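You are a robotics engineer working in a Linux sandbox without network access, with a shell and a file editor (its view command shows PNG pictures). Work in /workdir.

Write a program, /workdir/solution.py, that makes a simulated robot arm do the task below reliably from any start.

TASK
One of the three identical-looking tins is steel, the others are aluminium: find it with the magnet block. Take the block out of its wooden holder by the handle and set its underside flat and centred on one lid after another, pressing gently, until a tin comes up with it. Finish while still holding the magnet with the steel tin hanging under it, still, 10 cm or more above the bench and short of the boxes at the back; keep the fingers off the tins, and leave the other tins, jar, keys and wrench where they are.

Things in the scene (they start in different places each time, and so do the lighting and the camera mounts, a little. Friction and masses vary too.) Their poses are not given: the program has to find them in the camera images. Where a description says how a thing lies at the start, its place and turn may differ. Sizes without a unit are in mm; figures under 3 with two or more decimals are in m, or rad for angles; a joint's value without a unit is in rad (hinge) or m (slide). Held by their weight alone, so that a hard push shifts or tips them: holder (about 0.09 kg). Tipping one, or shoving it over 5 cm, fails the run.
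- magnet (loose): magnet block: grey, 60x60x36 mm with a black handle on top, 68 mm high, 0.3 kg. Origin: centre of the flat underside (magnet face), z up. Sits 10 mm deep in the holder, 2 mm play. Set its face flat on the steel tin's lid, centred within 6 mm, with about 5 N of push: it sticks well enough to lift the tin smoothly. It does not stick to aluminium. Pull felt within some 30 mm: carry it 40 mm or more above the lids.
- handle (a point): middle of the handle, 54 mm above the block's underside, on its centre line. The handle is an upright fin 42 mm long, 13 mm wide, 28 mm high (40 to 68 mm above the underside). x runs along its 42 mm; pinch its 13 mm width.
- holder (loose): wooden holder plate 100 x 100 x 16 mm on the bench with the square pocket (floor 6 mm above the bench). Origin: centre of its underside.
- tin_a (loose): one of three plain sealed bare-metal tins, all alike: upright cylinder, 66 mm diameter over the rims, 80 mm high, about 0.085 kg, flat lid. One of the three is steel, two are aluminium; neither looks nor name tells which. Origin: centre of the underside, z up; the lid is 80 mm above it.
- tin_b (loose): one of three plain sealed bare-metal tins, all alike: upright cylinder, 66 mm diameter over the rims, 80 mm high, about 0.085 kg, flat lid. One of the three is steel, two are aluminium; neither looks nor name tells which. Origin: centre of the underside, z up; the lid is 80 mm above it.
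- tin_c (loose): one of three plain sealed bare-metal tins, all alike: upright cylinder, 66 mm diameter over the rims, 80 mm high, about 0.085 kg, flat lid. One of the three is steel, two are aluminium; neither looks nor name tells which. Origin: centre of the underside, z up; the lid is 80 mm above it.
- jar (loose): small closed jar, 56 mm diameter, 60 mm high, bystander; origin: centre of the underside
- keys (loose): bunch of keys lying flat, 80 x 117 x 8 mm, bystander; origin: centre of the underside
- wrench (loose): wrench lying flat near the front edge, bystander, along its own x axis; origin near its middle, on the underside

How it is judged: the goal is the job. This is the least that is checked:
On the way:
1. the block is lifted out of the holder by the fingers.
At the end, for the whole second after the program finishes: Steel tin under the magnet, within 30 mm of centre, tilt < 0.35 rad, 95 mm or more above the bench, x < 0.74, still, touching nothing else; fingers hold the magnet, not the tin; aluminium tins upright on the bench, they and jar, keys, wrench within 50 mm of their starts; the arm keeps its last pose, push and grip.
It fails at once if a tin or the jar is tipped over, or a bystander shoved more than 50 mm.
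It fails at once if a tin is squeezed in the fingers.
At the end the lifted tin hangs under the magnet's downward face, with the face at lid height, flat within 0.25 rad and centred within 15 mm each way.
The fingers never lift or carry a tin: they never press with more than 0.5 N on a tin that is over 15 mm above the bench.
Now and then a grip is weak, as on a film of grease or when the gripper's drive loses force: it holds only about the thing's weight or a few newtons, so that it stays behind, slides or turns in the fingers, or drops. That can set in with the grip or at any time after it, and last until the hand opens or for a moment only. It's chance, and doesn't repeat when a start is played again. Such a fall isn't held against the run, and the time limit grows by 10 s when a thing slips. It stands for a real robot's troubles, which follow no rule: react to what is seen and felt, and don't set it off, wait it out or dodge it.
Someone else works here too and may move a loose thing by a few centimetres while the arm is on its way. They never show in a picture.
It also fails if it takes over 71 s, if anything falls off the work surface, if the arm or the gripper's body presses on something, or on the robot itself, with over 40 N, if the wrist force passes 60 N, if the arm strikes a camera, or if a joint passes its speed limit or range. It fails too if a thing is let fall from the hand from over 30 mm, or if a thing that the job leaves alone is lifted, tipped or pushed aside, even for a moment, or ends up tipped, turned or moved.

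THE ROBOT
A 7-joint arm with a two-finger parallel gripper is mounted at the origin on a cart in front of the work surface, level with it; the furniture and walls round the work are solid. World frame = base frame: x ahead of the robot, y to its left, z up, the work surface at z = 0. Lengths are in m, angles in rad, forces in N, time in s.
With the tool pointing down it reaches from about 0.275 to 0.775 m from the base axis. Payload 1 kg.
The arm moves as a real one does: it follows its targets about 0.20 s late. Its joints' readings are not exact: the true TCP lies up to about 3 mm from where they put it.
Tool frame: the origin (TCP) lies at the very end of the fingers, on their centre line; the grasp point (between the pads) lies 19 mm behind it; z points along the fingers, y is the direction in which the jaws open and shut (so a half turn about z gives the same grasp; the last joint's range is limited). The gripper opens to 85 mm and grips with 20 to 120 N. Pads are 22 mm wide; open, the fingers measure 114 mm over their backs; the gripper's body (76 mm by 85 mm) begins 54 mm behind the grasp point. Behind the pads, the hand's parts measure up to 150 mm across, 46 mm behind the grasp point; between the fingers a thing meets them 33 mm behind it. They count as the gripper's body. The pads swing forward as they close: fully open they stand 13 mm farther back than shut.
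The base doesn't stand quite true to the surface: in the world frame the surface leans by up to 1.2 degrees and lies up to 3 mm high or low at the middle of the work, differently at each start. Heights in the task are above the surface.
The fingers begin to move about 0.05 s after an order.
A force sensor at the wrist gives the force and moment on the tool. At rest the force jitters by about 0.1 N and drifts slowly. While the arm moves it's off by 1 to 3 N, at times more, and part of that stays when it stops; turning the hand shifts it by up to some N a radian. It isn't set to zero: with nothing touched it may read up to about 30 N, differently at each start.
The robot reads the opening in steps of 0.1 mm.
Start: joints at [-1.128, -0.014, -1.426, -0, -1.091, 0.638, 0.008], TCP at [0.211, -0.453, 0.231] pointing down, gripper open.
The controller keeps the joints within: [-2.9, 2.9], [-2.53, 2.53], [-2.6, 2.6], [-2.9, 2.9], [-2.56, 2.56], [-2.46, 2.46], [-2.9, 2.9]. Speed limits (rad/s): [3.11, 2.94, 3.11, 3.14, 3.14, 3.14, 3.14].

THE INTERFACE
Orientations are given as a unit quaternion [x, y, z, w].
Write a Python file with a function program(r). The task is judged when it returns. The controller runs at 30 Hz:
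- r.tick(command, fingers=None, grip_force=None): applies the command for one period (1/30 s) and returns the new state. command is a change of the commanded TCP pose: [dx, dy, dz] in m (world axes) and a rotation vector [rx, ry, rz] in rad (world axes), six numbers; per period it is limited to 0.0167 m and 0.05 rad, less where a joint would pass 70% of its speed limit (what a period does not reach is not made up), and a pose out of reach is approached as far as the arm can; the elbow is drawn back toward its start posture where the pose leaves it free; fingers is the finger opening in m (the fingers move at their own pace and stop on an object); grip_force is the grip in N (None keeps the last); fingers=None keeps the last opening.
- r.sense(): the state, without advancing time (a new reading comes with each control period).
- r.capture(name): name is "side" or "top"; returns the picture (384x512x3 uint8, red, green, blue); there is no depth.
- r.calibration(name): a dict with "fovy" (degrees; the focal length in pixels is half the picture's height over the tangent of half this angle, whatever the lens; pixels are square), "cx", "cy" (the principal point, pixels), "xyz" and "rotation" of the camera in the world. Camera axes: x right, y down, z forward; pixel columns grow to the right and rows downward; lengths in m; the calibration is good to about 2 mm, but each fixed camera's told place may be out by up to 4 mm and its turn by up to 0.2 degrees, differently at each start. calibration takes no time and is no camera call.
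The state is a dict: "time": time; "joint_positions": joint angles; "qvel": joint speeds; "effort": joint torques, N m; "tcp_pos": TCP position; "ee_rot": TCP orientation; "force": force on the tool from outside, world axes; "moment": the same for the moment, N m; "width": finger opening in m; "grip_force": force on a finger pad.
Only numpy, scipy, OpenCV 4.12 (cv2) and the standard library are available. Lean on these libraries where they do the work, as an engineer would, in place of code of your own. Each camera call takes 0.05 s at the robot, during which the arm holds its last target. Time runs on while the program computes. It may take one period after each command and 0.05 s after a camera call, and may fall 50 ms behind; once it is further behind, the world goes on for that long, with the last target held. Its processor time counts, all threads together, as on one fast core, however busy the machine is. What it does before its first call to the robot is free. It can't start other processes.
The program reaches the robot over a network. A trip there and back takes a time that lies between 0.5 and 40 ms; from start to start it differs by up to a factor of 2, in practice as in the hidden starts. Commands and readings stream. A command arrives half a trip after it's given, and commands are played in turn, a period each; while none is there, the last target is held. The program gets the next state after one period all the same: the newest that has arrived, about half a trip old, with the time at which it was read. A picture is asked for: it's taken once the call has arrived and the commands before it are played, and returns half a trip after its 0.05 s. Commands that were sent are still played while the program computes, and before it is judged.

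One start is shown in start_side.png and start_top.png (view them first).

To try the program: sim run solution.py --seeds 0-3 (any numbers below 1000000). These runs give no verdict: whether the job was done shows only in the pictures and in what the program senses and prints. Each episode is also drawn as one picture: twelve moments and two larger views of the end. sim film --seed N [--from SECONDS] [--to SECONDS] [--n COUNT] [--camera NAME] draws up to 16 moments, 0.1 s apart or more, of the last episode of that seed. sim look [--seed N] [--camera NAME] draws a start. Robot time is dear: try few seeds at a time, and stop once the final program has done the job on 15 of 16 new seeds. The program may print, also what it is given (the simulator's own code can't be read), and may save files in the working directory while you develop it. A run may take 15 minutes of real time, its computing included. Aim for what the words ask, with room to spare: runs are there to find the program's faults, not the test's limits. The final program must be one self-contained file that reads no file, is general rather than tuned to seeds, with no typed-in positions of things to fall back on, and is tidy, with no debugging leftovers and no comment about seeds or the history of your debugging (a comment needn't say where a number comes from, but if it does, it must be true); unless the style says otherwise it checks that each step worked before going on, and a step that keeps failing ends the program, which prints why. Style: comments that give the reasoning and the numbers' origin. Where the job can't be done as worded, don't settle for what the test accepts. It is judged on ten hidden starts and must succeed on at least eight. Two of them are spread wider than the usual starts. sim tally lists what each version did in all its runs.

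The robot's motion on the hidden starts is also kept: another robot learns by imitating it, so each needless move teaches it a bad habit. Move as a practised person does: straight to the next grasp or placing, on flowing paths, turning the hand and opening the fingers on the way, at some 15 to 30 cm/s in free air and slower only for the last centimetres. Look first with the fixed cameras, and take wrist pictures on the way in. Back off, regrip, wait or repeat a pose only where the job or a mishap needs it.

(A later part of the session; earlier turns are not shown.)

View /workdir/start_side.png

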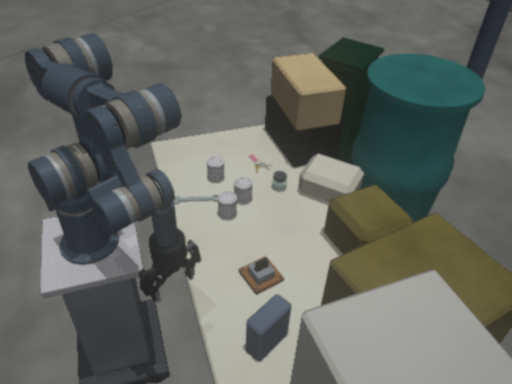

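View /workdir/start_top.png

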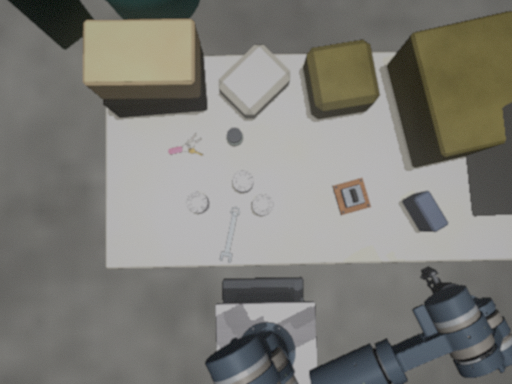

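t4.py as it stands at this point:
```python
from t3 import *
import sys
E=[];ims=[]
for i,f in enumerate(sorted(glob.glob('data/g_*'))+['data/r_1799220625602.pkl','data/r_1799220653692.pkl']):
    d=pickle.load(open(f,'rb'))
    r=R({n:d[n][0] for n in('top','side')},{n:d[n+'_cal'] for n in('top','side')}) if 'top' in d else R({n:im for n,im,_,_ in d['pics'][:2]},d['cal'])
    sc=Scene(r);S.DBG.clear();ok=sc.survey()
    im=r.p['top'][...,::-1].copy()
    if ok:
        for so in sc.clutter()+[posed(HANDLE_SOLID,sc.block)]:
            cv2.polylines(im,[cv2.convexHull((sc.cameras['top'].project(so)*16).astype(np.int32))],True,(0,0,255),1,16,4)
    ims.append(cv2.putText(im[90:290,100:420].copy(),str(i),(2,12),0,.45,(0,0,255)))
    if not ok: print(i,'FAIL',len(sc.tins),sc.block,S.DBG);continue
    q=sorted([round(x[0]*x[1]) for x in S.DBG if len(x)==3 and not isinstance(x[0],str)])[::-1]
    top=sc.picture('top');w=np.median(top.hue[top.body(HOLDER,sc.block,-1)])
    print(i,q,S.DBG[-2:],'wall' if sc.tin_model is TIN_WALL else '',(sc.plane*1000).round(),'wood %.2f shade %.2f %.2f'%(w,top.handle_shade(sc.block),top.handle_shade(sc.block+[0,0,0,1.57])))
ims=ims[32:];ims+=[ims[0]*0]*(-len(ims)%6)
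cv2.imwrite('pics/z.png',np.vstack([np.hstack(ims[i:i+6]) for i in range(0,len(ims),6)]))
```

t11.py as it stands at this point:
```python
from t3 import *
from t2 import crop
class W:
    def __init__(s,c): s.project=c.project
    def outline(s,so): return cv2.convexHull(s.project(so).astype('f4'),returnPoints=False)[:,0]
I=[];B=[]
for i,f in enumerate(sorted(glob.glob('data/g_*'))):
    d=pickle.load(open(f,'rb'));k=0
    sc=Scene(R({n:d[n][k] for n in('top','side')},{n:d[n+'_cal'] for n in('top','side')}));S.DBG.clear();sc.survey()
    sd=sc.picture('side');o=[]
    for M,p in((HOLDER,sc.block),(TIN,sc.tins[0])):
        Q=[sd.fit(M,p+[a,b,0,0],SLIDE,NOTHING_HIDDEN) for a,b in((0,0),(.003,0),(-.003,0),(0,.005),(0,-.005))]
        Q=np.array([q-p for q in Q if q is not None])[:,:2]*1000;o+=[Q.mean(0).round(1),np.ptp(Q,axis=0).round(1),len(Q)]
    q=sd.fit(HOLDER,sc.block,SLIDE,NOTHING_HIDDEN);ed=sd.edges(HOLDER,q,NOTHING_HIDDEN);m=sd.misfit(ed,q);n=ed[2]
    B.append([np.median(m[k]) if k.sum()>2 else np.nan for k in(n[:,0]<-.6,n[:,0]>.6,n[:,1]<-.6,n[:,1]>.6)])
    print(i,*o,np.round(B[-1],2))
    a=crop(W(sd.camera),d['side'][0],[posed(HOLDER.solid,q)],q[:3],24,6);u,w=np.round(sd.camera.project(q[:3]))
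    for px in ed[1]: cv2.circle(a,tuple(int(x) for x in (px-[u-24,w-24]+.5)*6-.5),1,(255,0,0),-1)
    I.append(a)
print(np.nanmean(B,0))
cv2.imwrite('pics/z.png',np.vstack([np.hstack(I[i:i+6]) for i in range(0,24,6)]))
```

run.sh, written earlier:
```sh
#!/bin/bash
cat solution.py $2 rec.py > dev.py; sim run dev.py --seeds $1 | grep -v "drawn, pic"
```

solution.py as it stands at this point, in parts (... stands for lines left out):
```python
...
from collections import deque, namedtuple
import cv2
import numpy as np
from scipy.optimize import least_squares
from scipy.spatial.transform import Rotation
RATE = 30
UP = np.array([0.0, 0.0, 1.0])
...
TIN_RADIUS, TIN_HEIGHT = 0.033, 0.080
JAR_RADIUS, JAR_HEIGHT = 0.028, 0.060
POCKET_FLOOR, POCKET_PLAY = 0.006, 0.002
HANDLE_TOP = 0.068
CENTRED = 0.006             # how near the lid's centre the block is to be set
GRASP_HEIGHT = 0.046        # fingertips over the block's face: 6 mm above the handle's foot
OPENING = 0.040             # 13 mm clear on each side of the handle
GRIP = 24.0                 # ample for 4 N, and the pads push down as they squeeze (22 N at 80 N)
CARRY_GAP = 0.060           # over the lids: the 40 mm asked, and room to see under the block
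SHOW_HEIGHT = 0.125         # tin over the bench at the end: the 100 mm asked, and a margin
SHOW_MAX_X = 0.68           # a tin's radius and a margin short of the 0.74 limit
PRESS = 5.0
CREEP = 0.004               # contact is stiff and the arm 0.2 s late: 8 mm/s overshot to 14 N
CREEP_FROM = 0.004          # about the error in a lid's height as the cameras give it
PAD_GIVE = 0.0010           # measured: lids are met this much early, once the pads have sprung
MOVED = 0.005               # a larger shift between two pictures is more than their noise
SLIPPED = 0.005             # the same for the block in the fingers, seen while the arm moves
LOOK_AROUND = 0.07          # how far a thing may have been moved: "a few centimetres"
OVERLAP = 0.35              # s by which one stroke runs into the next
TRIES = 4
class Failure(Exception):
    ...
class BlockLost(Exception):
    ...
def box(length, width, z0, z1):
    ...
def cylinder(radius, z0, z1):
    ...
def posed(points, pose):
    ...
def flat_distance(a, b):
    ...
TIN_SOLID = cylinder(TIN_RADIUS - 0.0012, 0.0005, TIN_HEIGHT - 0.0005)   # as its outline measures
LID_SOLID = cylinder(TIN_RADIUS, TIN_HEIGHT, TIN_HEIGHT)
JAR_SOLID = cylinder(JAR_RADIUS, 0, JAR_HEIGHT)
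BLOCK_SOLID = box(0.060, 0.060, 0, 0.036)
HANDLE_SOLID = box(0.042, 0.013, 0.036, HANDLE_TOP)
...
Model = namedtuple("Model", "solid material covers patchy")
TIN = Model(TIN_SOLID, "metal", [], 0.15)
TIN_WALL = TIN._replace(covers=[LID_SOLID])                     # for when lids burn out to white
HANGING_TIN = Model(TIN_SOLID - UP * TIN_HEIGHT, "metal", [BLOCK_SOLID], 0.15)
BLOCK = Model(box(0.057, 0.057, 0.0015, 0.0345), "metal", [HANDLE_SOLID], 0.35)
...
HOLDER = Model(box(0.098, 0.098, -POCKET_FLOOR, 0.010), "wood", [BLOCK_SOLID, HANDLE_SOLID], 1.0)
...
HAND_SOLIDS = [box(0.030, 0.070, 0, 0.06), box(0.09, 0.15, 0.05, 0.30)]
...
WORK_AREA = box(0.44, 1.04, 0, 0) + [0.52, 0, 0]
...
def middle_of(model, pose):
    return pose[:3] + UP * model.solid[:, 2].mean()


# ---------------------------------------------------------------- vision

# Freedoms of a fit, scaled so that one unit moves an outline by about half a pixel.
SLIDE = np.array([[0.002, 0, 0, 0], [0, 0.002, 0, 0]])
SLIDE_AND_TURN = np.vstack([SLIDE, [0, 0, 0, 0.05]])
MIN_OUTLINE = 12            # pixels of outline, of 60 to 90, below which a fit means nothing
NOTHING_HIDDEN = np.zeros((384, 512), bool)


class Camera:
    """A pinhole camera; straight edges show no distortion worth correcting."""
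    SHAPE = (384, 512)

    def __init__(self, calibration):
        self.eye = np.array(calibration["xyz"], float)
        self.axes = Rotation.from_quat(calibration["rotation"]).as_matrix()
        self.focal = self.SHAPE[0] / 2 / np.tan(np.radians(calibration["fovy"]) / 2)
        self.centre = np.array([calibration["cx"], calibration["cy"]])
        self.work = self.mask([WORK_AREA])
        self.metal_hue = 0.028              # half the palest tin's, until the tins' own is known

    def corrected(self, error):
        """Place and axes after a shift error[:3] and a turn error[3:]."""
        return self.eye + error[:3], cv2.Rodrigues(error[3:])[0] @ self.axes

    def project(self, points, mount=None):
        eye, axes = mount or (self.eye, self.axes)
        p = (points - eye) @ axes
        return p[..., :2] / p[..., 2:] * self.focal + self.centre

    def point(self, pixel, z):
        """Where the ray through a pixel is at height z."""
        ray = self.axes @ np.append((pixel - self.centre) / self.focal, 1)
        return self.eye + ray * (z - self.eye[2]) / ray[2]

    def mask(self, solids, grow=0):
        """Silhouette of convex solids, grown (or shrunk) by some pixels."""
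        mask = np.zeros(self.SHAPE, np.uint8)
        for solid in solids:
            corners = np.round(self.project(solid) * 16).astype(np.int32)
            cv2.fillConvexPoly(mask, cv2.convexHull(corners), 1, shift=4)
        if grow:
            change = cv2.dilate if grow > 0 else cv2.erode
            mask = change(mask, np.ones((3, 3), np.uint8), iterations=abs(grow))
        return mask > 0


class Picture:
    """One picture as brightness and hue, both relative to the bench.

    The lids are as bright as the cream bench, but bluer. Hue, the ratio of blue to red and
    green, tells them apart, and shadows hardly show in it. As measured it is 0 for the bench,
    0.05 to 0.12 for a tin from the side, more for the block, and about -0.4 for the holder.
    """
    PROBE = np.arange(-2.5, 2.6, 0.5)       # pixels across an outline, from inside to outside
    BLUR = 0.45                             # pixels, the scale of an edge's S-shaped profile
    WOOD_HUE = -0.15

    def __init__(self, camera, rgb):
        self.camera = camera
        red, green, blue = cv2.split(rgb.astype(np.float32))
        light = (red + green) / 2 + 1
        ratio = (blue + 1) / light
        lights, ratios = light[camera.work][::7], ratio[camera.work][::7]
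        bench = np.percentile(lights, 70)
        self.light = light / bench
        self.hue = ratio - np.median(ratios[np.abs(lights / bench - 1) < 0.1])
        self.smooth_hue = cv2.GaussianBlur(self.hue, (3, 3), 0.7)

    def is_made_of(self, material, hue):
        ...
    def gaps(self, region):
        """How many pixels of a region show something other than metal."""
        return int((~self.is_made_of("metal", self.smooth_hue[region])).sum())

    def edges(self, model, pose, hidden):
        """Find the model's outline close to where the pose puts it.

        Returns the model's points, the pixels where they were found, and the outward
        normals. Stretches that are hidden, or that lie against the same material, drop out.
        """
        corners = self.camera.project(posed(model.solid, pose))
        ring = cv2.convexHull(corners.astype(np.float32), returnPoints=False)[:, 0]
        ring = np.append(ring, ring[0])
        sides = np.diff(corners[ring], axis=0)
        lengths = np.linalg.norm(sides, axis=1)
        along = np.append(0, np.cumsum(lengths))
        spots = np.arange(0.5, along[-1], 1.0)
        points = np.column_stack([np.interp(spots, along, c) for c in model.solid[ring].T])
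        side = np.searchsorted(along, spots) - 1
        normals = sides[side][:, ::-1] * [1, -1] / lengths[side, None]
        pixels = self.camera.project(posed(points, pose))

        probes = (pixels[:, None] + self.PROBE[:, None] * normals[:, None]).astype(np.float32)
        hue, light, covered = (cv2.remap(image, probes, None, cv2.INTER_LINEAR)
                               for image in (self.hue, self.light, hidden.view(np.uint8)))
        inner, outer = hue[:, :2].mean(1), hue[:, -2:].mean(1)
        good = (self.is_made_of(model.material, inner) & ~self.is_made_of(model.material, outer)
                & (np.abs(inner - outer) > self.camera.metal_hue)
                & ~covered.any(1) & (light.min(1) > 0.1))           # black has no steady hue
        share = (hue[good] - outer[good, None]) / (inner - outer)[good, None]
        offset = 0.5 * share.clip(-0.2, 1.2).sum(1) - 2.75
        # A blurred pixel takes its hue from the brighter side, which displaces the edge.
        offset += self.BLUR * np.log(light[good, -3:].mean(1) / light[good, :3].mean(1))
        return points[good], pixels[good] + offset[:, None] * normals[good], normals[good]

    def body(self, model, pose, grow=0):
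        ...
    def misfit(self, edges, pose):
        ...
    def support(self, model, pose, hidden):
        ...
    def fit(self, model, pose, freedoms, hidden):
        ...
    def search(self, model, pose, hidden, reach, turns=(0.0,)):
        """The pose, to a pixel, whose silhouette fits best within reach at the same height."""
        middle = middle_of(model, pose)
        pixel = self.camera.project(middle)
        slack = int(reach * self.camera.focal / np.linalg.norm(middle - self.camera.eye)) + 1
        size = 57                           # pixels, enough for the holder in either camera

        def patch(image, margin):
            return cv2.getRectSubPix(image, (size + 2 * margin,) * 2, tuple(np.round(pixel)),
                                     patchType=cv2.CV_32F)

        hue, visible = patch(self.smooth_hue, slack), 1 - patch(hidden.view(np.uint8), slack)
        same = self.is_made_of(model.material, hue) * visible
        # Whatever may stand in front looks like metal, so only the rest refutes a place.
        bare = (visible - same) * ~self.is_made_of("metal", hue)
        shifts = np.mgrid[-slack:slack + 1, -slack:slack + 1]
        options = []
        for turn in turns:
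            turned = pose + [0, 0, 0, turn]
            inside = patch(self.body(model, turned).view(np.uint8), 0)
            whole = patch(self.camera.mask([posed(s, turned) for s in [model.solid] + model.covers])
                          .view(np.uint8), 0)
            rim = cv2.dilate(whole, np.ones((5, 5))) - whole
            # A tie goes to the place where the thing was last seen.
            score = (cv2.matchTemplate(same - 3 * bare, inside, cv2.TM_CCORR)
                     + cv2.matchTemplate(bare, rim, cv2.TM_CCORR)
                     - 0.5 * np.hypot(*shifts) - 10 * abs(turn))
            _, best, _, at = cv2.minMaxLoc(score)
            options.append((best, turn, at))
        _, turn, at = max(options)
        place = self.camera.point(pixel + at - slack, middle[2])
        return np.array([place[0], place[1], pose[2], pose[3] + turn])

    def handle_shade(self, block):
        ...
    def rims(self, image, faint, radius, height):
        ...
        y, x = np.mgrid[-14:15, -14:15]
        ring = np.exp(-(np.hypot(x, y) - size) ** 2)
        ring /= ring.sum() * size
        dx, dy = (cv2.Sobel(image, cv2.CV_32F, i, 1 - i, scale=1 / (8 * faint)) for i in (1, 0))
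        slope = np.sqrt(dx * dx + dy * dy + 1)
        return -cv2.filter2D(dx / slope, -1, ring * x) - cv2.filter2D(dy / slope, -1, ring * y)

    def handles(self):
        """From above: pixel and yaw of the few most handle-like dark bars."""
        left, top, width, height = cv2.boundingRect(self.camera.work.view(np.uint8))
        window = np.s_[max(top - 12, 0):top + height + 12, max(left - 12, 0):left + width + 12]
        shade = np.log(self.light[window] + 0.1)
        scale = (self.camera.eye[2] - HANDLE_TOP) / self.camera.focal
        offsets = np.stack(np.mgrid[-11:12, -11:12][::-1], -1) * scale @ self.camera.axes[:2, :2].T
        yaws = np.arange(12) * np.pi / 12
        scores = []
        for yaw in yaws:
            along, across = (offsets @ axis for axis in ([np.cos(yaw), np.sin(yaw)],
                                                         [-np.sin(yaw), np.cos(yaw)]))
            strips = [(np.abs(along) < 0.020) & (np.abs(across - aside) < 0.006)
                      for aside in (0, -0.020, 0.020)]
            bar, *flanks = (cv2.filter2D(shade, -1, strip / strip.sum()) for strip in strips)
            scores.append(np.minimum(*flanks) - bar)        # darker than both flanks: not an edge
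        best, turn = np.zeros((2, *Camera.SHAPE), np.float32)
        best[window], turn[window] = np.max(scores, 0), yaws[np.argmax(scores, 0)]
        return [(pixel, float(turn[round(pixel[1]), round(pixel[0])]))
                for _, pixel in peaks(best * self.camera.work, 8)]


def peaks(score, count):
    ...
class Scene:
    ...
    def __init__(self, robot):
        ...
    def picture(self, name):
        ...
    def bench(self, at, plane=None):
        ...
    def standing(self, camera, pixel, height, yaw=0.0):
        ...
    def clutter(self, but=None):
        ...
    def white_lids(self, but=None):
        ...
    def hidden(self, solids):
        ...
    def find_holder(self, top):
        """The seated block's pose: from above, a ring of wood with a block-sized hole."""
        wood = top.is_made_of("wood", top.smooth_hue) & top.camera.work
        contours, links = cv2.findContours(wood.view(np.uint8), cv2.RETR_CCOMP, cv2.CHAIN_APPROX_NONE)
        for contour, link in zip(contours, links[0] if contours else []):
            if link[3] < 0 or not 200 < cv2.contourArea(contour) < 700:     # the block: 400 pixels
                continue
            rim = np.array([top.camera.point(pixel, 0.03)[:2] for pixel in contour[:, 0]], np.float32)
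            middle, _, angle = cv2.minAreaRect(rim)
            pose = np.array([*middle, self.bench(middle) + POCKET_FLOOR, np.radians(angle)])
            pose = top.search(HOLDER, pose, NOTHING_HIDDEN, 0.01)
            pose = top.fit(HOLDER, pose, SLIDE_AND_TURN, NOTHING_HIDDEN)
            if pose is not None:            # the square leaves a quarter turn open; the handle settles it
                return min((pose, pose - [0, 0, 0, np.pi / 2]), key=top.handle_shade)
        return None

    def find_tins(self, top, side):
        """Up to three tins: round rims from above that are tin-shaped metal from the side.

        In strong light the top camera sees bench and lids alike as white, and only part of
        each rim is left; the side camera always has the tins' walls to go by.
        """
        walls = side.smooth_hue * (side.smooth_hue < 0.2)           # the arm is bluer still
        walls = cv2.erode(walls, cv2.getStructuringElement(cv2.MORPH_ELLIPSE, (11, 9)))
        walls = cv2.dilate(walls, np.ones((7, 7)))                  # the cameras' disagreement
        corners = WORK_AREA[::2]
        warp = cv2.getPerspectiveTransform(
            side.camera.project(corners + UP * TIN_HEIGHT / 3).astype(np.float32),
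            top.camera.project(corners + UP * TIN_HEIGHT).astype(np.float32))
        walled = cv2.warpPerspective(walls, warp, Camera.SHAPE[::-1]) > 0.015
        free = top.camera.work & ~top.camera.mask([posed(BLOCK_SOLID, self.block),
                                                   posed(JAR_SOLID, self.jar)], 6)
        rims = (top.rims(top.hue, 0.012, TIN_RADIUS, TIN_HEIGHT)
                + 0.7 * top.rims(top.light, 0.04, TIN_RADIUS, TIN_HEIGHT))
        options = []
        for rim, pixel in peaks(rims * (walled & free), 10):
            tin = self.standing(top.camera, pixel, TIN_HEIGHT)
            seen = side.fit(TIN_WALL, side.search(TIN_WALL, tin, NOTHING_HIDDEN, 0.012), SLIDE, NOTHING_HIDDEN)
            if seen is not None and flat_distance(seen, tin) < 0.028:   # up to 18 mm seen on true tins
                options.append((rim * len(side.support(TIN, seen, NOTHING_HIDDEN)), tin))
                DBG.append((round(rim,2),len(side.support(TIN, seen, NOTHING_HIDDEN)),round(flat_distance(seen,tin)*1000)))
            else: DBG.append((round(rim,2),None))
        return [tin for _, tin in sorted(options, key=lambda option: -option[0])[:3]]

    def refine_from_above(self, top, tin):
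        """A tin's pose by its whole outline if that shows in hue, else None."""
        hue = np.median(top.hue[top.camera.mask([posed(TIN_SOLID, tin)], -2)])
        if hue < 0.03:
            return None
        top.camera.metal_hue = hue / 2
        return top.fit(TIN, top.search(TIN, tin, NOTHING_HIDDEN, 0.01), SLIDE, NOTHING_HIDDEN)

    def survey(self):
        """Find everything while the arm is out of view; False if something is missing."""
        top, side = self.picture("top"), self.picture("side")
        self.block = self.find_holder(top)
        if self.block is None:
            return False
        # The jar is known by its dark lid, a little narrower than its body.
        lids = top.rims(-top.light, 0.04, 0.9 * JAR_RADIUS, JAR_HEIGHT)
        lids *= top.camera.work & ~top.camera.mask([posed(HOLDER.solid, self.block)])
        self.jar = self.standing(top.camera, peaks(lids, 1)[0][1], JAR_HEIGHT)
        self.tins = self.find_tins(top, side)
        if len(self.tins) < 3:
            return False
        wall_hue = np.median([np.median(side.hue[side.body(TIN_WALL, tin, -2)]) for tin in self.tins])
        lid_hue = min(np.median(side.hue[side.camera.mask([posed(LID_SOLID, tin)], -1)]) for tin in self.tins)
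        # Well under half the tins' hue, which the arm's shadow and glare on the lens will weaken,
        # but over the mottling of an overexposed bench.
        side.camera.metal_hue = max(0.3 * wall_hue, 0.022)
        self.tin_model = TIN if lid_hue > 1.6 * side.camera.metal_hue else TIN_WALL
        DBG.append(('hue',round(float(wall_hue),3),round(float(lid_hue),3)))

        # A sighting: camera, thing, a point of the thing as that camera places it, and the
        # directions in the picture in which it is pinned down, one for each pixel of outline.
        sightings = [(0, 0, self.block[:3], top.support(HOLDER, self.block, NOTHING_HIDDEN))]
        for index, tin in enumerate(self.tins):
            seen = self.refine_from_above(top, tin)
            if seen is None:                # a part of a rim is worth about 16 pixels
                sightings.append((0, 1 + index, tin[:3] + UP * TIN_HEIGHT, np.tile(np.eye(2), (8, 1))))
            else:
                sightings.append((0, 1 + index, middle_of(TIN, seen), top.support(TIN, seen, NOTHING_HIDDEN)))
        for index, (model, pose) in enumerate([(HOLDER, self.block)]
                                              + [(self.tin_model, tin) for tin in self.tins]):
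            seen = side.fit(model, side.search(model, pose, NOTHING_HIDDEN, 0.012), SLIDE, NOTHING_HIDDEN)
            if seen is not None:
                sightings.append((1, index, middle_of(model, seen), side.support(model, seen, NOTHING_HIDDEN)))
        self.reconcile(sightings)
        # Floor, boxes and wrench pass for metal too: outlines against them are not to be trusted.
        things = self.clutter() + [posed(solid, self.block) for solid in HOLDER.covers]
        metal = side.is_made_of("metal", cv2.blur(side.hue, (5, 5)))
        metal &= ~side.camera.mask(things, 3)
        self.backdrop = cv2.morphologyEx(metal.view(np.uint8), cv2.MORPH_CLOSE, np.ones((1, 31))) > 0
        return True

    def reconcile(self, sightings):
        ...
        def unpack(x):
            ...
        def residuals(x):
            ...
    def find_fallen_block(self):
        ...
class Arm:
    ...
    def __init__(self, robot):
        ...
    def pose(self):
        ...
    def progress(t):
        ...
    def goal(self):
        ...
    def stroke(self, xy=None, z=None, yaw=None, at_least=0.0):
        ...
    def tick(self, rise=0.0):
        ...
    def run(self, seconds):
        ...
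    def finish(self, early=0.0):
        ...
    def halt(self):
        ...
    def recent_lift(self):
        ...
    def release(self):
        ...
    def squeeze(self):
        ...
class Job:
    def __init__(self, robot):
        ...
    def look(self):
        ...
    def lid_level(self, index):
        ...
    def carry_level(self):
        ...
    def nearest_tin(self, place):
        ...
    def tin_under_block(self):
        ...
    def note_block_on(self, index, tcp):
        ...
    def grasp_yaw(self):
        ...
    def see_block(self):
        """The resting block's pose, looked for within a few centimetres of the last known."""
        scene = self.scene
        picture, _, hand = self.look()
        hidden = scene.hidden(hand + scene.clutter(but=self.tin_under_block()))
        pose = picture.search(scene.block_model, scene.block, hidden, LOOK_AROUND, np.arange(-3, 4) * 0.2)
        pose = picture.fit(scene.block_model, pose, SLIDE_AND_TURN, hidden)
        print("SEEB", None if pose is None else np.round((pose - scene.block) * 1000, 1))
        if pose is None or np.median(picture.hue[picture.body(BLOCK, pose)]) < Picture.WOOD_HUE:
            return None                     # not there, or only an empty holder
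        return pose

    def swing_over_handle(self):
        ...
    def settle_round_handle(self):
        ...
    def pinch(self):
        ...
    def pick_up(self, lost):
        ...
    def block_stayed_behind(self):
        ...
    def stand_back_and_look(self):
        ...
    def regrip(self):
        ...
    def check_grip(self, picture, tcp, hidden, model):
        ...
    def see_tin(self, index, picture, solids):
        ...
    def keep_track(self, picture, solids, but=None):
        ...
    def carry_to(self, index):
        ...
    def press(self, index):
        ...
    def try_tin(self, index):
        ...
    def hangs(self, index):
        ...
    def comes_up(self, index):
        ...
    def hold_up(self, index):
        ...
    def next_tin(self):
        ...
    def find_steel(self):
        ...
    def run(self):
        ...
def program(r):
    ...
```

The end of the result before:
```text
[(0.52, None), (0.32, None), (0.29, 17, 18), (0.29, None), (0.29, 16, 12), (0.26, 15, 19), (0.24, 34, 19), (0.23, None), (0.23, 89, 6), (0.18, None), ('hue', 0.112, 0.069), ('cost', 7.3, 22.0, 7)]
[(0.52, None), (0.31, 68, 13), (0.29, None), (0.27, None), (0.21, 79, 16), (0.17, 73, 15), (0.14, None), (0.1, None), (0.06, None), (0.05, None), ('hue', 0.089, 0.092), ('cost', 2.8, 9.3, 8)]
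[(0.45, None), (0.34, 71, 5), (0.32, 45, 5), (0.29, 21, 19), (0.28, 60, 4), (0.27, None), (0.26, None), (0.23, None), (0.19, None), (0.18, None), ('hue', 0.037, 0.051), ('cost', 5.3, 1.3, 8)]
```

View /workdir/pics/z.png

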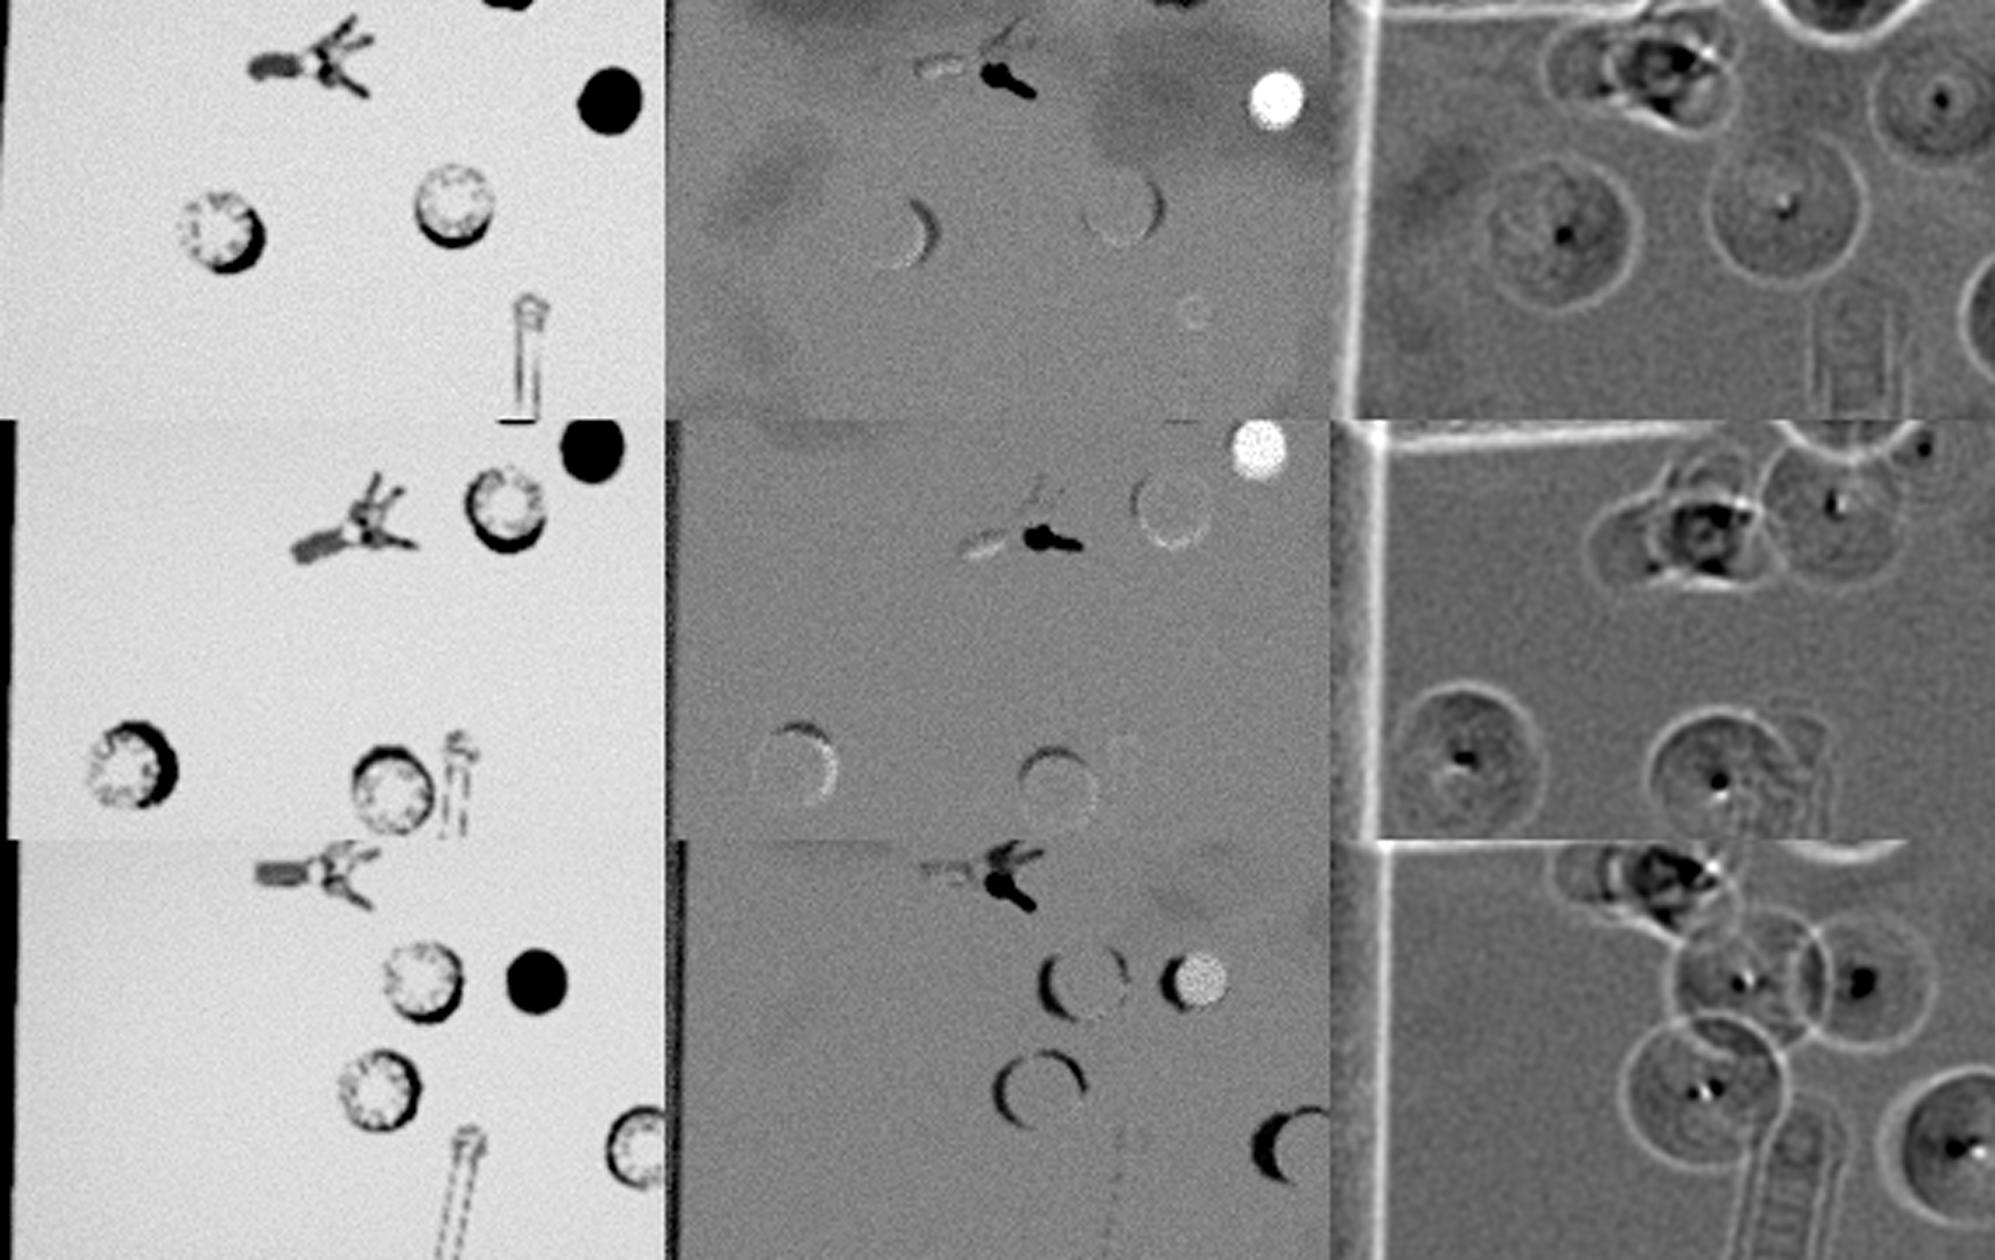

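```bash
cd /workdir; python3 - <<'E'
s=open('solution.py').read()
def rep(a,b,n=1):
    global s
    assert s.count(a)>=1,a
    s=s.replace(a,b)
rep('''    WOOD_HUE = -0.15
''','''    WOOD_HUE = -0.18
''')
rep('''        self.smooth_hue = cv2''','''        # Wood is redder than the bench as well; counting that in keeps it apart under glare.
        red_over_green = (red - green) / light
        redness = red_over_green - np.median(red_over_green[camera.work][::7])
        self.hues = {"metal": self.hue, "wood": self.hue - redness}
        self.smooth_hue = cv2''')
rep('''for image in (self.hue, self.light, hidden.view(np.uint8)))''','''for image in (self.hues[model.material], self.light, hidden.view(np.uint8)))''')
rep('''        hue, visible = patch(self.smooth_hue, slack), 1 - patch(hidden.view(np.uint8), slack)
        same = self.is_made_of(model.material, hue) * visible
''','''        visible = 1 - patch(hidden.view(np.uint8), slack)
        same = patch(self.shows[model.material].view(np.uint8), slack) * visible
''')
rep('''(visible - same) * ~self.is_made_of("metal", hue)''','''(visible - same) * (1 - patch(self.shows["metal"].view(np.uint8), slack))''')
rep('''        self.smooth_hue = cv2.GaussianBlur(self.hue, (3, 3), 0.7)
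''','''        self.classify()

    def classify(self):
        self.shows = {material: self.is_made_of(material, cv2.GaussianBlur(hue, (3, 3), 0.7))
                      for material, hue in self.hues.items()}
''')
rep('''int((~self.is_made_of("metal", self.smooth_hue[region])).sum())''','''int((~self.shows["metal"][region]).sum())''')
rep('top.is_made_of("wood", top.smooth_hue) & top.camera.work','top.shows["wood"] & top.camera.work')
rep('''        walls = side.smooth_hue * (side.smooth_hue < 0.2)           # the arm is bluer still
''','''        walls = cv2.GaussianBlur(side.hue, (3, 3), 0.7)
        walls *= walls < 0.2                                        # the arm is bluer still
''')
rep('''        top.camera.metal_hue = hue / 2
''','''        top.camera.metal_hue = hue / 2
        top.classify()
''')
rep('''        self.tin_model = TIN if''','''        side.classify()
        self.tin_model = TIN if''')
rep('''np.median(picture.hue[picture.body(BLOCK, pose)]) < Picture.WOOD_HUE''','''picture.shows["wood"][picture.body(BLOCK, pose)].mean() > 0.5''')
rep('''    def handles(self)''','''    def speckles(self):
        """From above: for each pixel, how much a lid's ring of dark specks stands out round it."""
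        specks = cv2.morphologyEx(cv2.blur(self.light, (2, 2)), cv2.MORPH_BLACKHAT, np.ones((7, 7)))
        size = TIN_RADIUS * self.camera.focal / (self.camera.eye[2] - TIN_HEIGHT)
        radius = np.hypot(*np.mgrid[-18:19, -18:19]) / size
        ring, plain = (radius > 0.5) & (radius < 1), (radius < 0.3) | (np.abs(radius - 1.5) < 0.15)
        return cv2.filter2D(np.minimum(specks / 0.04, 1), -1, ring / ring.sum() - plain / plain.sum())

    def handles(self)''')
rep('''top.rims(top.light, 0.04, TIN_RADIUS, TIN_HEIGHT))''','''top.rims(top.light, 0.04, TIN_RADIUS, TIN_HEIGHT) + top.speckles())''')
rep("cv2.blur(self.light, (2, 2))","cv2.GaussianBlur(self.light, (3, 3), 0.6)")
open('solution.py','w').write(s)
E
python3 t4.py | cut -c1-130 > o.txt; grep FAIL o.txt; for i in 4 5 15 20 21 23 24 26 31 38 48 52 53 67 72 73; do grep "^$i " o.txt; done; python3 - <<'E'
import re
R=[]
for l in open('/workdir/o.txt'):
    q=eval(re.search(r'\[.*?\]',l).group());c=float(re.search(r"'cost', ([\d.]+)",l).group(1));R.append((round(q[2]/max(q[3:]+[1]),1),l.split()[0],q,c))
print(sorted(R)[:8]);print(sorted(r[3] for r in R)[-8:])
E
python3 t11.py | tail -1
```

View /workdir/pics/z.png

```text
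4 [60, 44, 41, 4] [('hue', 0.094, 0.093), ('cost', 2.7, 5.6, 8)]  [ 1. -8.  4.] wood -0.32 shade 0.65 0.94
5 [92, 81, 57, 13, 4] [('hue', 0.059, 0.08), ('cost', 13.9, 3.9, 8)]  [-0. -9. -3.] wood -0.39 shade 0.46 0.88
15 [66, 60, 60, 5, 5] [('hue', 0.066, 0.06), ('cost', 2.9, 2.9, 8)]  [-1. -0. 16.] wood -0.32 shade 0.67 0.94
20 [83, 69, 45, 6, 3] [('hue', 0.066, 0.044), ('cost', 5.0, 4.8, 8)]  [  1. -13.  -8.] wood -0.41 shade 0.48 0.85
21 [102, 98, 55, 10] [('hue', 0.058, 0.061), ('cost', 8.3, 5.0, 8)]  [  0. -10.  16.] wood -0.44 shade 0.47 0.87
23 [87, 77, 66, 4, 2] [('hue', 0.086, 0.087), ('cost', 6.5, 7.8, 8)]  [  1.   9. -14.] wood -0.43 shade 0.48 0.87
24 [64, 56, 55, 9, 9] [('hue', 0.089, 0.092), ('cost', 6.8, 8.5, 8)]  [ 0. 15.  6.] wood -0.34 shade 0.56 0.88
26 [98, 67, 66, 14, 4, 4] [('hue', 0.047, 0.054), ('cost', 1.6, 2.6, 8)]  [  0. -15.   2.] wood -0.41 shade 0.52 0.89
31 [106, 94, 72, 11] [('hue', 0.096, 0.075), ('cost', 2.2, 3.2, 8)]  [-0.  9.  2.] wood -0.38 shade 0.51 0.91
38 [67, 49, 43, 13, 8] [('hue', 0.037, 0.051), ('cost', 4.8, 1.3, 8)]  [ 0.  3. -4.] wood -0.37 shade 0.58 0.90
48 [79, 54, 38, 3] [('hue', 0.107, 0.107), ('cost', 4.9, 6.3, 8)]  [ 1.  5. 19.] wood -0.33 shade 0.57 0.90
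52 [109, 69, 65, 7, 5] [('hue', 0.108, 0.108), ('cost', 2.7, 4.4, 8)]  [  1.   3. -11.] wood -0.41 shade 0.48 0.86
53 [79, 58, 50, 12, 4] [('hue', 0.053, 0.069), ('cost', 9.0, 5.8, 8)]  [-0. 21. 14.] wood -0.40 shade 0.47 0.84
67 [89, 83, 75, 6] [('hue', 0.057, 0.064), ('cost', 15.7, 13.6, 8)]  [  1.   1. -12.] wood -0.34 shade 0.49 0.86
72 [104, 64, 52, 6] [('hue', 0.065, 0.065), ('cost', 3.4, 3.8, 8)]  [  0.   8. -17.] wood -0.18 shade 0.80 0.94
73 [43, 36, 28] [('hue', 0.055, 0.008), ('cost', 8.4, 13.9, 8)] wall [-1. 18. 24.] wood -0.32 shade 0.68 0.96
[(3.3, '38', [67, 49, 43, 13, 8], 4.8), (3.3, '49', [120, 103, 43, 13, 10, 2], 1.9), (3.7, '47', [113, 103, 55, 15, 2, 2], 0.6), (4.2, '37', [107, 96, 63, 15, 2], 0.5), (4.2, '53', [79, 58, 50, 12, 4], 9.0), (4.4, '5', [92, 81, 57, 13, 4], 13.9), (4.6, '54', [108, 102, 55, 12], 2.0), (4.6, '9', [95, 79, 60, 13], 9.6)]
[6.8, 8.3, 8.4, 8.6, 9.0, 9.6, 13.9, 15.7]
[-0.0217 -0.0337  0.1775  0.0328]
```

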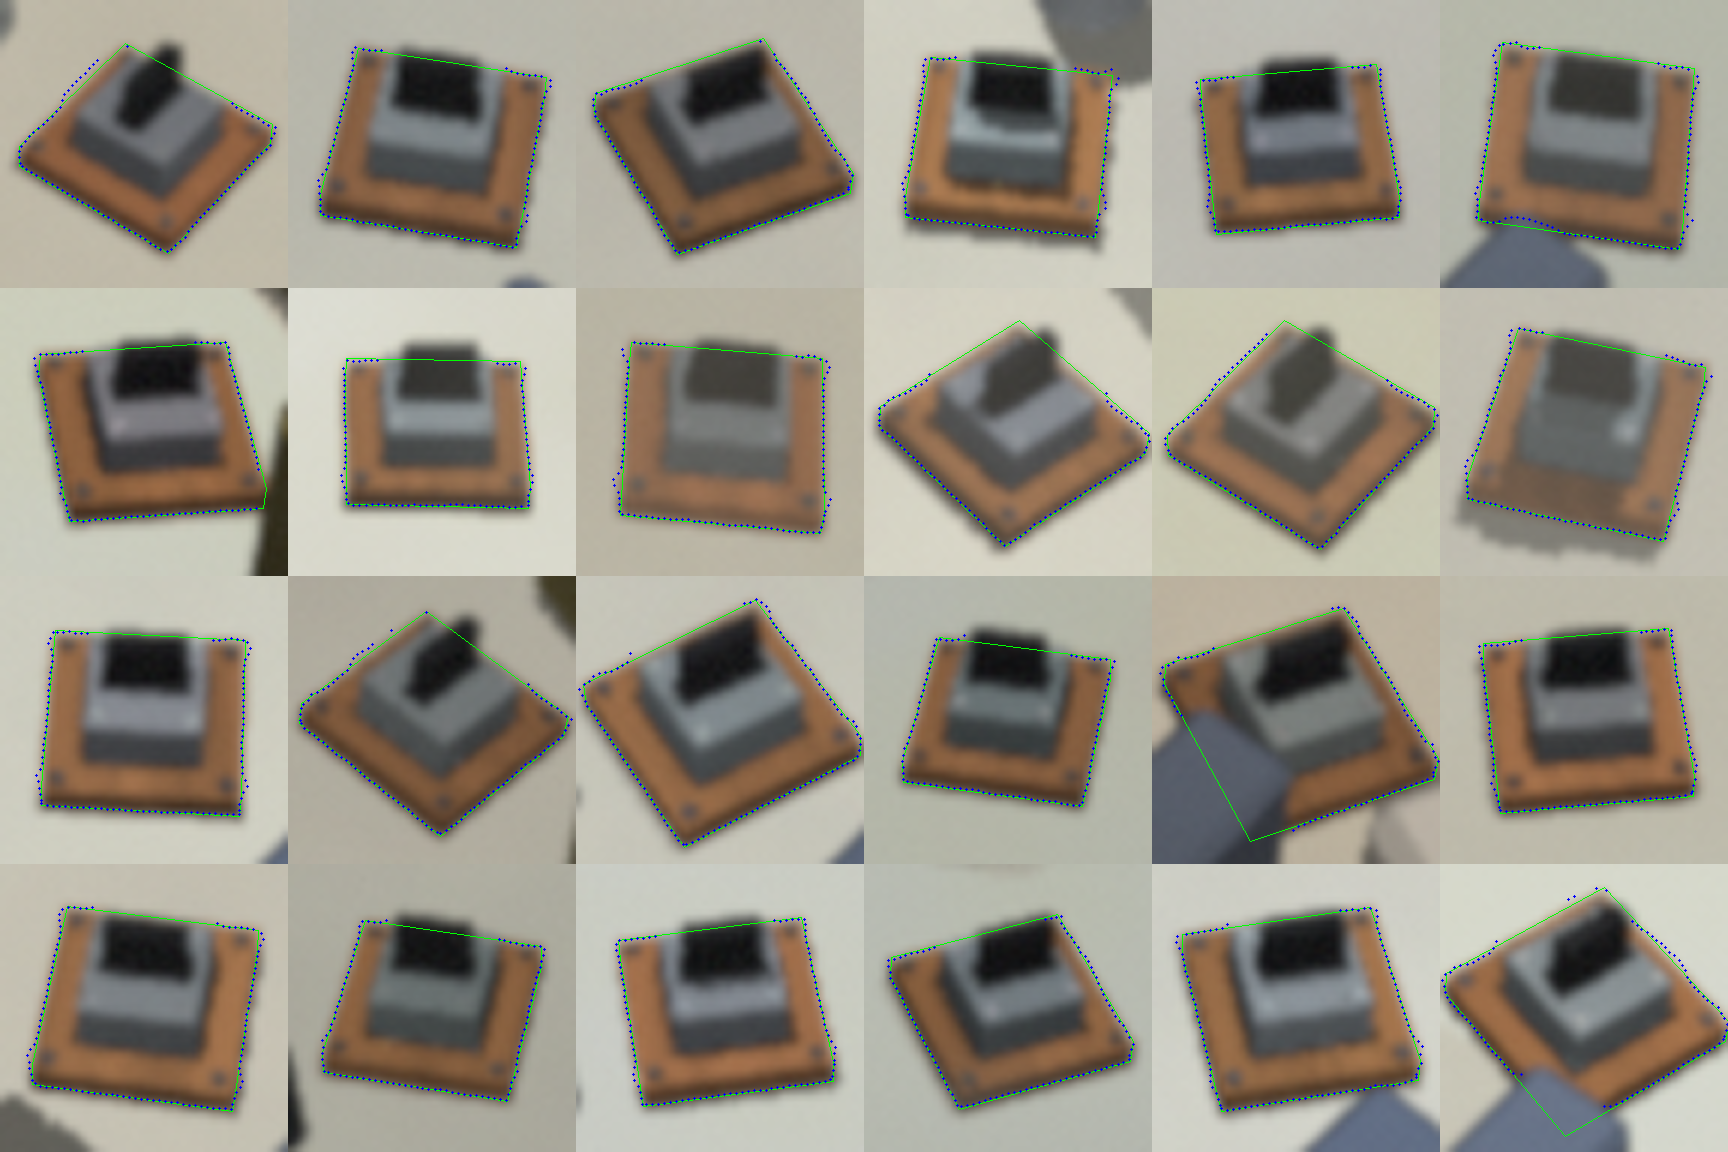

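```bash
cd /workdir; python3 - <<'E'
s=open('solution.py').read()
def rep(a,b,n=1):
    global s
    assert s.count(a)>=1,a
    s=s.replace(a,b)
rep(''' + top.speckles())''',''')''')
rep('''        for rim, pixel in peaks(rims * (walled & free), 10):
''','''        rows, columns = np.indices(Camera.SHAPE, sparse=True)
        for rim, (u, v) in peaks((rims + top.speckles()) * (walled & free), 10):
            # The specks lean toward the dark wall, so the rim alone has the last word.
            near = np.s_[round(v) - 2:round(v) + 3, round(u) - 2:round(u) + 3]
            pixel = np.array([round(u), round(v)]) - 2 + peaks(rims[near] + 2, 1)[0][1]
'''.replace("        rows, columns = np.indices(Camera.SHAPE, sparse=True)\n",""))
rep('''for _, tin in sorted(options, key=lambda option: -option[0])[:3]]''','''for merit, tin in sorted(options, key=lambda option: -option[0])[:3] if merit > 18]''')
open('solution.py','w').write(s)
E
python3 t4.py | cut -c1-130 > o.txt; grep FAIL o.txt; for i in 4 5 15 20 21 23 24 38 48 53 73; do grep "^$i " o.txt; done; ./run.sh 20,24,186,200,201,202 | grep -v "SEEB \[\|PINCH"
```

```text
4 [60, 44, 41, 4] [('hue', 0.094, 0.093), ('cost', 2.3, 4.1, 8)]  [ 1. -6.  1.] wood -0.32 shade 0.65 0.94
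5 [92, 81, 57, 5] [('hue', 0.059, 0.08), ('cost', 8.3, 4.3, 8)]  [ 0. -7. -5.] wood -0.39 shade 0.49 0.87
15 [66, 60, 60, 6, 5] [('hue', 0.066, 0.06), ('cost', 2.0, 2.9, 8)]  [-0. -2. 15.] wood -0.32 shade 0.67 0.93
20 [83, 69, 45, 6, 3] [('hue', 0.066, 0.044), ('cost', 6.6, 5.8, 8)]  [  1. -14. -16.] wood -0.41 shade 0.48 0.85
21 [102, 98, 56] [('hue', 0.058, 0.06), ('cost', 3.3, 2.6, 8)]  [ 1. -6.  8.] wood -0.44 shade 0.47 0.87
23 [87, 77, 66, 2] [('hue', 0.086, 0.087), ('cost', 5.0, 7.1, 8)]  [  1.   9. -16.] wood -0.43 shade 0.48 0.87
24 [64, 56, 55] [('hue', 0.089, 0.092), ('cost', 2.7, 9.3, 8)]  [ 0. 19.  6.] wood -0.34 shade 0.56 0.88
38 [66, 49, 44, 8] [('hue', 0.037, 0.051), ('cost', 5.2, 1.3, 8)]  [ 0. -3. -4.] wood -0.37 shade 0.58 0.90
48 [79, 54, 39, 3] [('hue', 0.106, 0.106), ('cost', 3.2, 5.3, 8)]  [ 1.  3. 17.] wood -0.33 shade 0.57 0.89
53 [79, 58, 50, 12, 5, 4] [('hue', 0.057, 0.069), ('cost', 5.6, 3.9, 8)]  [ 0. 11.  7.] wood -0.40 shade 0.47 0.84
73 [44, 36, 27] [('hue', 0.055, 0.008), ('cost', 2.9, 10.5, 8)] wall [-1. 16. 23.] wood -0.32 shade 0.68 0.96
seed 20: ran (16.05 s, 0.07 s of it while the program computed)
  peaks (forces smoothed over 0.04 s; joint_speed as a share of its limit): {'wrist_N': 10.52, 'joint_speed': 0.19}; upsets: ['tin_a was moved 26 mm at 1.9 s']
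  printed:
    TRACK 0 [-21.8  14.7]
    GRIP 0.0 [-0.1  0.  -3.6] 1 19
    GRIP 0.008 [-0.1  0.  -4.2] 1 19
    GRIP 0.016 [-0.1  0.  -4.2] 1 19
    SEET [0.7 1.6]
    PRESS 0 push 10.9 dz 0.0052
    CENTRE [1.1 1.6]
    The grip is slipping; taking a fresh one.
    HANG 0 5 98 0 rise 0.042
    GRIP 0.0 [-0.3  0.1  1.2] 11 27
    SEET [-0.3 -0.2]
    PRESS 1 push 5.1 dz -0.0000
    CENTRE [-0.4  0.4]
    HANG 129 0 105 105 rise 0.047
    GRIP 0.0 [ 0.6 -0.2 -0.6] 18 39
    HANG 378 0 371 371 rise 0.125
    GRIP 0.0 [ 0.1 -0.  -1.2] 19 40
    The steel tin hangs under the magnet.
    /workdir/data/r_1799221255065.pkl t=14.7
seed 24: ran (22.04 s, 0.05 s of it while the program computed)
  peaks (forces smoothed over 0.04 s; joint_speed as a share of its limit): {'wrist_N': 9.97, 'joint_speed': 0.23}; upsets: ['tin_a was moved 35 mm at 9.6 s']
  printed:
    GRIP 0.0 [-1.2  0.4  3.4] 10 22
    SEET [-0.5 -2.2]
    PRESS 0 push 5.6 dz -0.0014
    CENTRE [-0.2 -1.7]
    HANG 18 74 149 10 rise 0.052
    GRIP 0.0 [-1.3  0.4 -0.6] 12 21
    SEET [-32.7 -18.7]
    The tin has been moved; following it.
    GRIP 0.0 [-1.6  0.5  0.1] 15 24
    SEET [0.6 1.5]
    PRESS 1 push 5.6 dz -0.0014
    CENTRE [0.4 2.8]
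    HANG 17 27 114 12 rise 0.047
    GRIP 0.0 [-0.3  0.1 -0.3] 21 24
    SEET [-0.7 -2.1]
    PRESS 2 push 4.1 dz -0.0016
    CENTRE [-2.8 -0.3]
    HANG 132 18 92 92 rise 0.043
    GRIP 0.0 [-2.   0.7 -0.4] 16 40
    HANG 202 11 202 202 rise 0.125
    GRIP 0.0 [-2.   0.7  0.3] 17 40
    The steel tin hangs under the magnet.
    /workdir/data/r_1799221282486.pkl t=20.7
seed 186: ran (11.26 s, 0.12 s of it while the program computed)
  peaks (forces smoothed over 0.04 s; joint_speed as a share of its limit): {'wrist_N': 7.46, 'joint_speed': 0.2}
  printed:
    GRIP 0.0 [-1.   0.4  0.9] 17 11
    SEET [-0.7 -0.3]
    PRESS 0 push 4.0 dz 0.0006
    CENTRE [-2.3 -0.6]
    HANG 123 0 105 105 rise 0.042
    GRIP 0.0 [-1.1  0.4 -0.8] 21 42
    HANG 460 1 437 437 rise 0.125
    GRIP 0.0 [-2.2  0.8  0.9] 21 28
    The steel tin hangs under the magnet.
    /workdir/data/r_1799221261912.pkl t=9.9
seed 200: ran (20.43 s, 0.11 s of it while the program computed)
  peaks (forces smoothed over 0.04 s; joint_speed as a share of its limit): {'wrist_N': 5.61, 'joint_speed': 0.16}
  printed:
    GRIP 0.0 [-0.6  0.2  2.5] 4 25
    SEET [-0.1  0.3]
    PRESS 0 push 7.2 dz 0.0002
    CENTRE [0.2 0.9]
    HANG 0 0 107 0 rise 0.042
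    GRIP 0.0 [-0.8  0.3  0.6] 6 15
    SEET [-0.2  0.1]
    PRESS 2 push 8.3 dz 0.0009
    CENTRE [0.5 1.4]
    HANG 0 10 110 0 rise 0.044
    GRIP 0.0 [-0.2  0.1  0.8] 16 25
    SEET [ 0.  -1.3]
    PRESS 1 push 7.1 dz 0.0014
    CENTRE [2.2 1.8]
    HANG 114 0 90 90 rise 0.045
    GRIP 0.0 [ 0.6 -0.2  0.2] 17 41
    HANG 339 0 331 331 rise 0.125
    GRIP 0.0 [ 0.6 -0.2  1.4] 18 28
    The steel tin hangs under the magnet.
    /workdir/data/r_1799221277499.pkl t=19.1
seed 201: ran (11.53 s, 0.13 s of it while the program computed)
  peaks (forces smoothed over 0.04 s; joint_speed as a share of its limit): {'wrist_N': 5.9, 'joint_speed': 0.28}
  printed:
    GRIP 0.0 [ 0.1 -0.  -0.7] 20 21
    SEET [ 0.1 -0.1]
    PRESS 0 push 6.5 dz 0.0048
    CENTRE [1.9 0.8]
    HANG 169 3 128 128 rise 0.046
    GRIP 0.0 [ 1.7 -0.6  0.3] 22 42
    HANG 488 0 460 460 rise 0.126
    GRIP 0.0 [ 1.6 -0.6  2.4] 23 39
    The steel tin hangs under the magnet.
    /workdir/data/r_1799221292599.pkl t=10.2
seed 202: ran (16.39 s, 0.13 s of it while the program computed)
  peaks (forces smoothed over 0.04 s; joint_speed as a share of its limit): {'wrist_N': 6.59, 'joint_speed': 0.18}
  printed:
    GRIP 0.0 [-0.   0.   0.9] 15 8
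    SEET [-0.2 -0.3]
    PRESS 0 push 4.6 dz -0.0007
    CENTRE [-0.6  0.3]
    HANG 0 19 116 0 rise 0.044
    GRIP 0.0 [-0.3  0.1  0.3] 21 16
    SEET [-0.3 -0.6]
    PRESS 1 push 4.1 dz 0.0003
    CENTRE [-2.4 -0.5]
    HANG 122 0 103 103 rise 0.043
    GRIP 0.0 [-0.1  0.   0.5] 19 40
    HANG 378 0 369 369 rise 0.125
    GRIP 0.0 [-1.1  0.3  0.4] 20 43
    The steel tin hangs under the magnet.
    /workdir/data/r_1799221312742.pkl t=15.1
6 run
```

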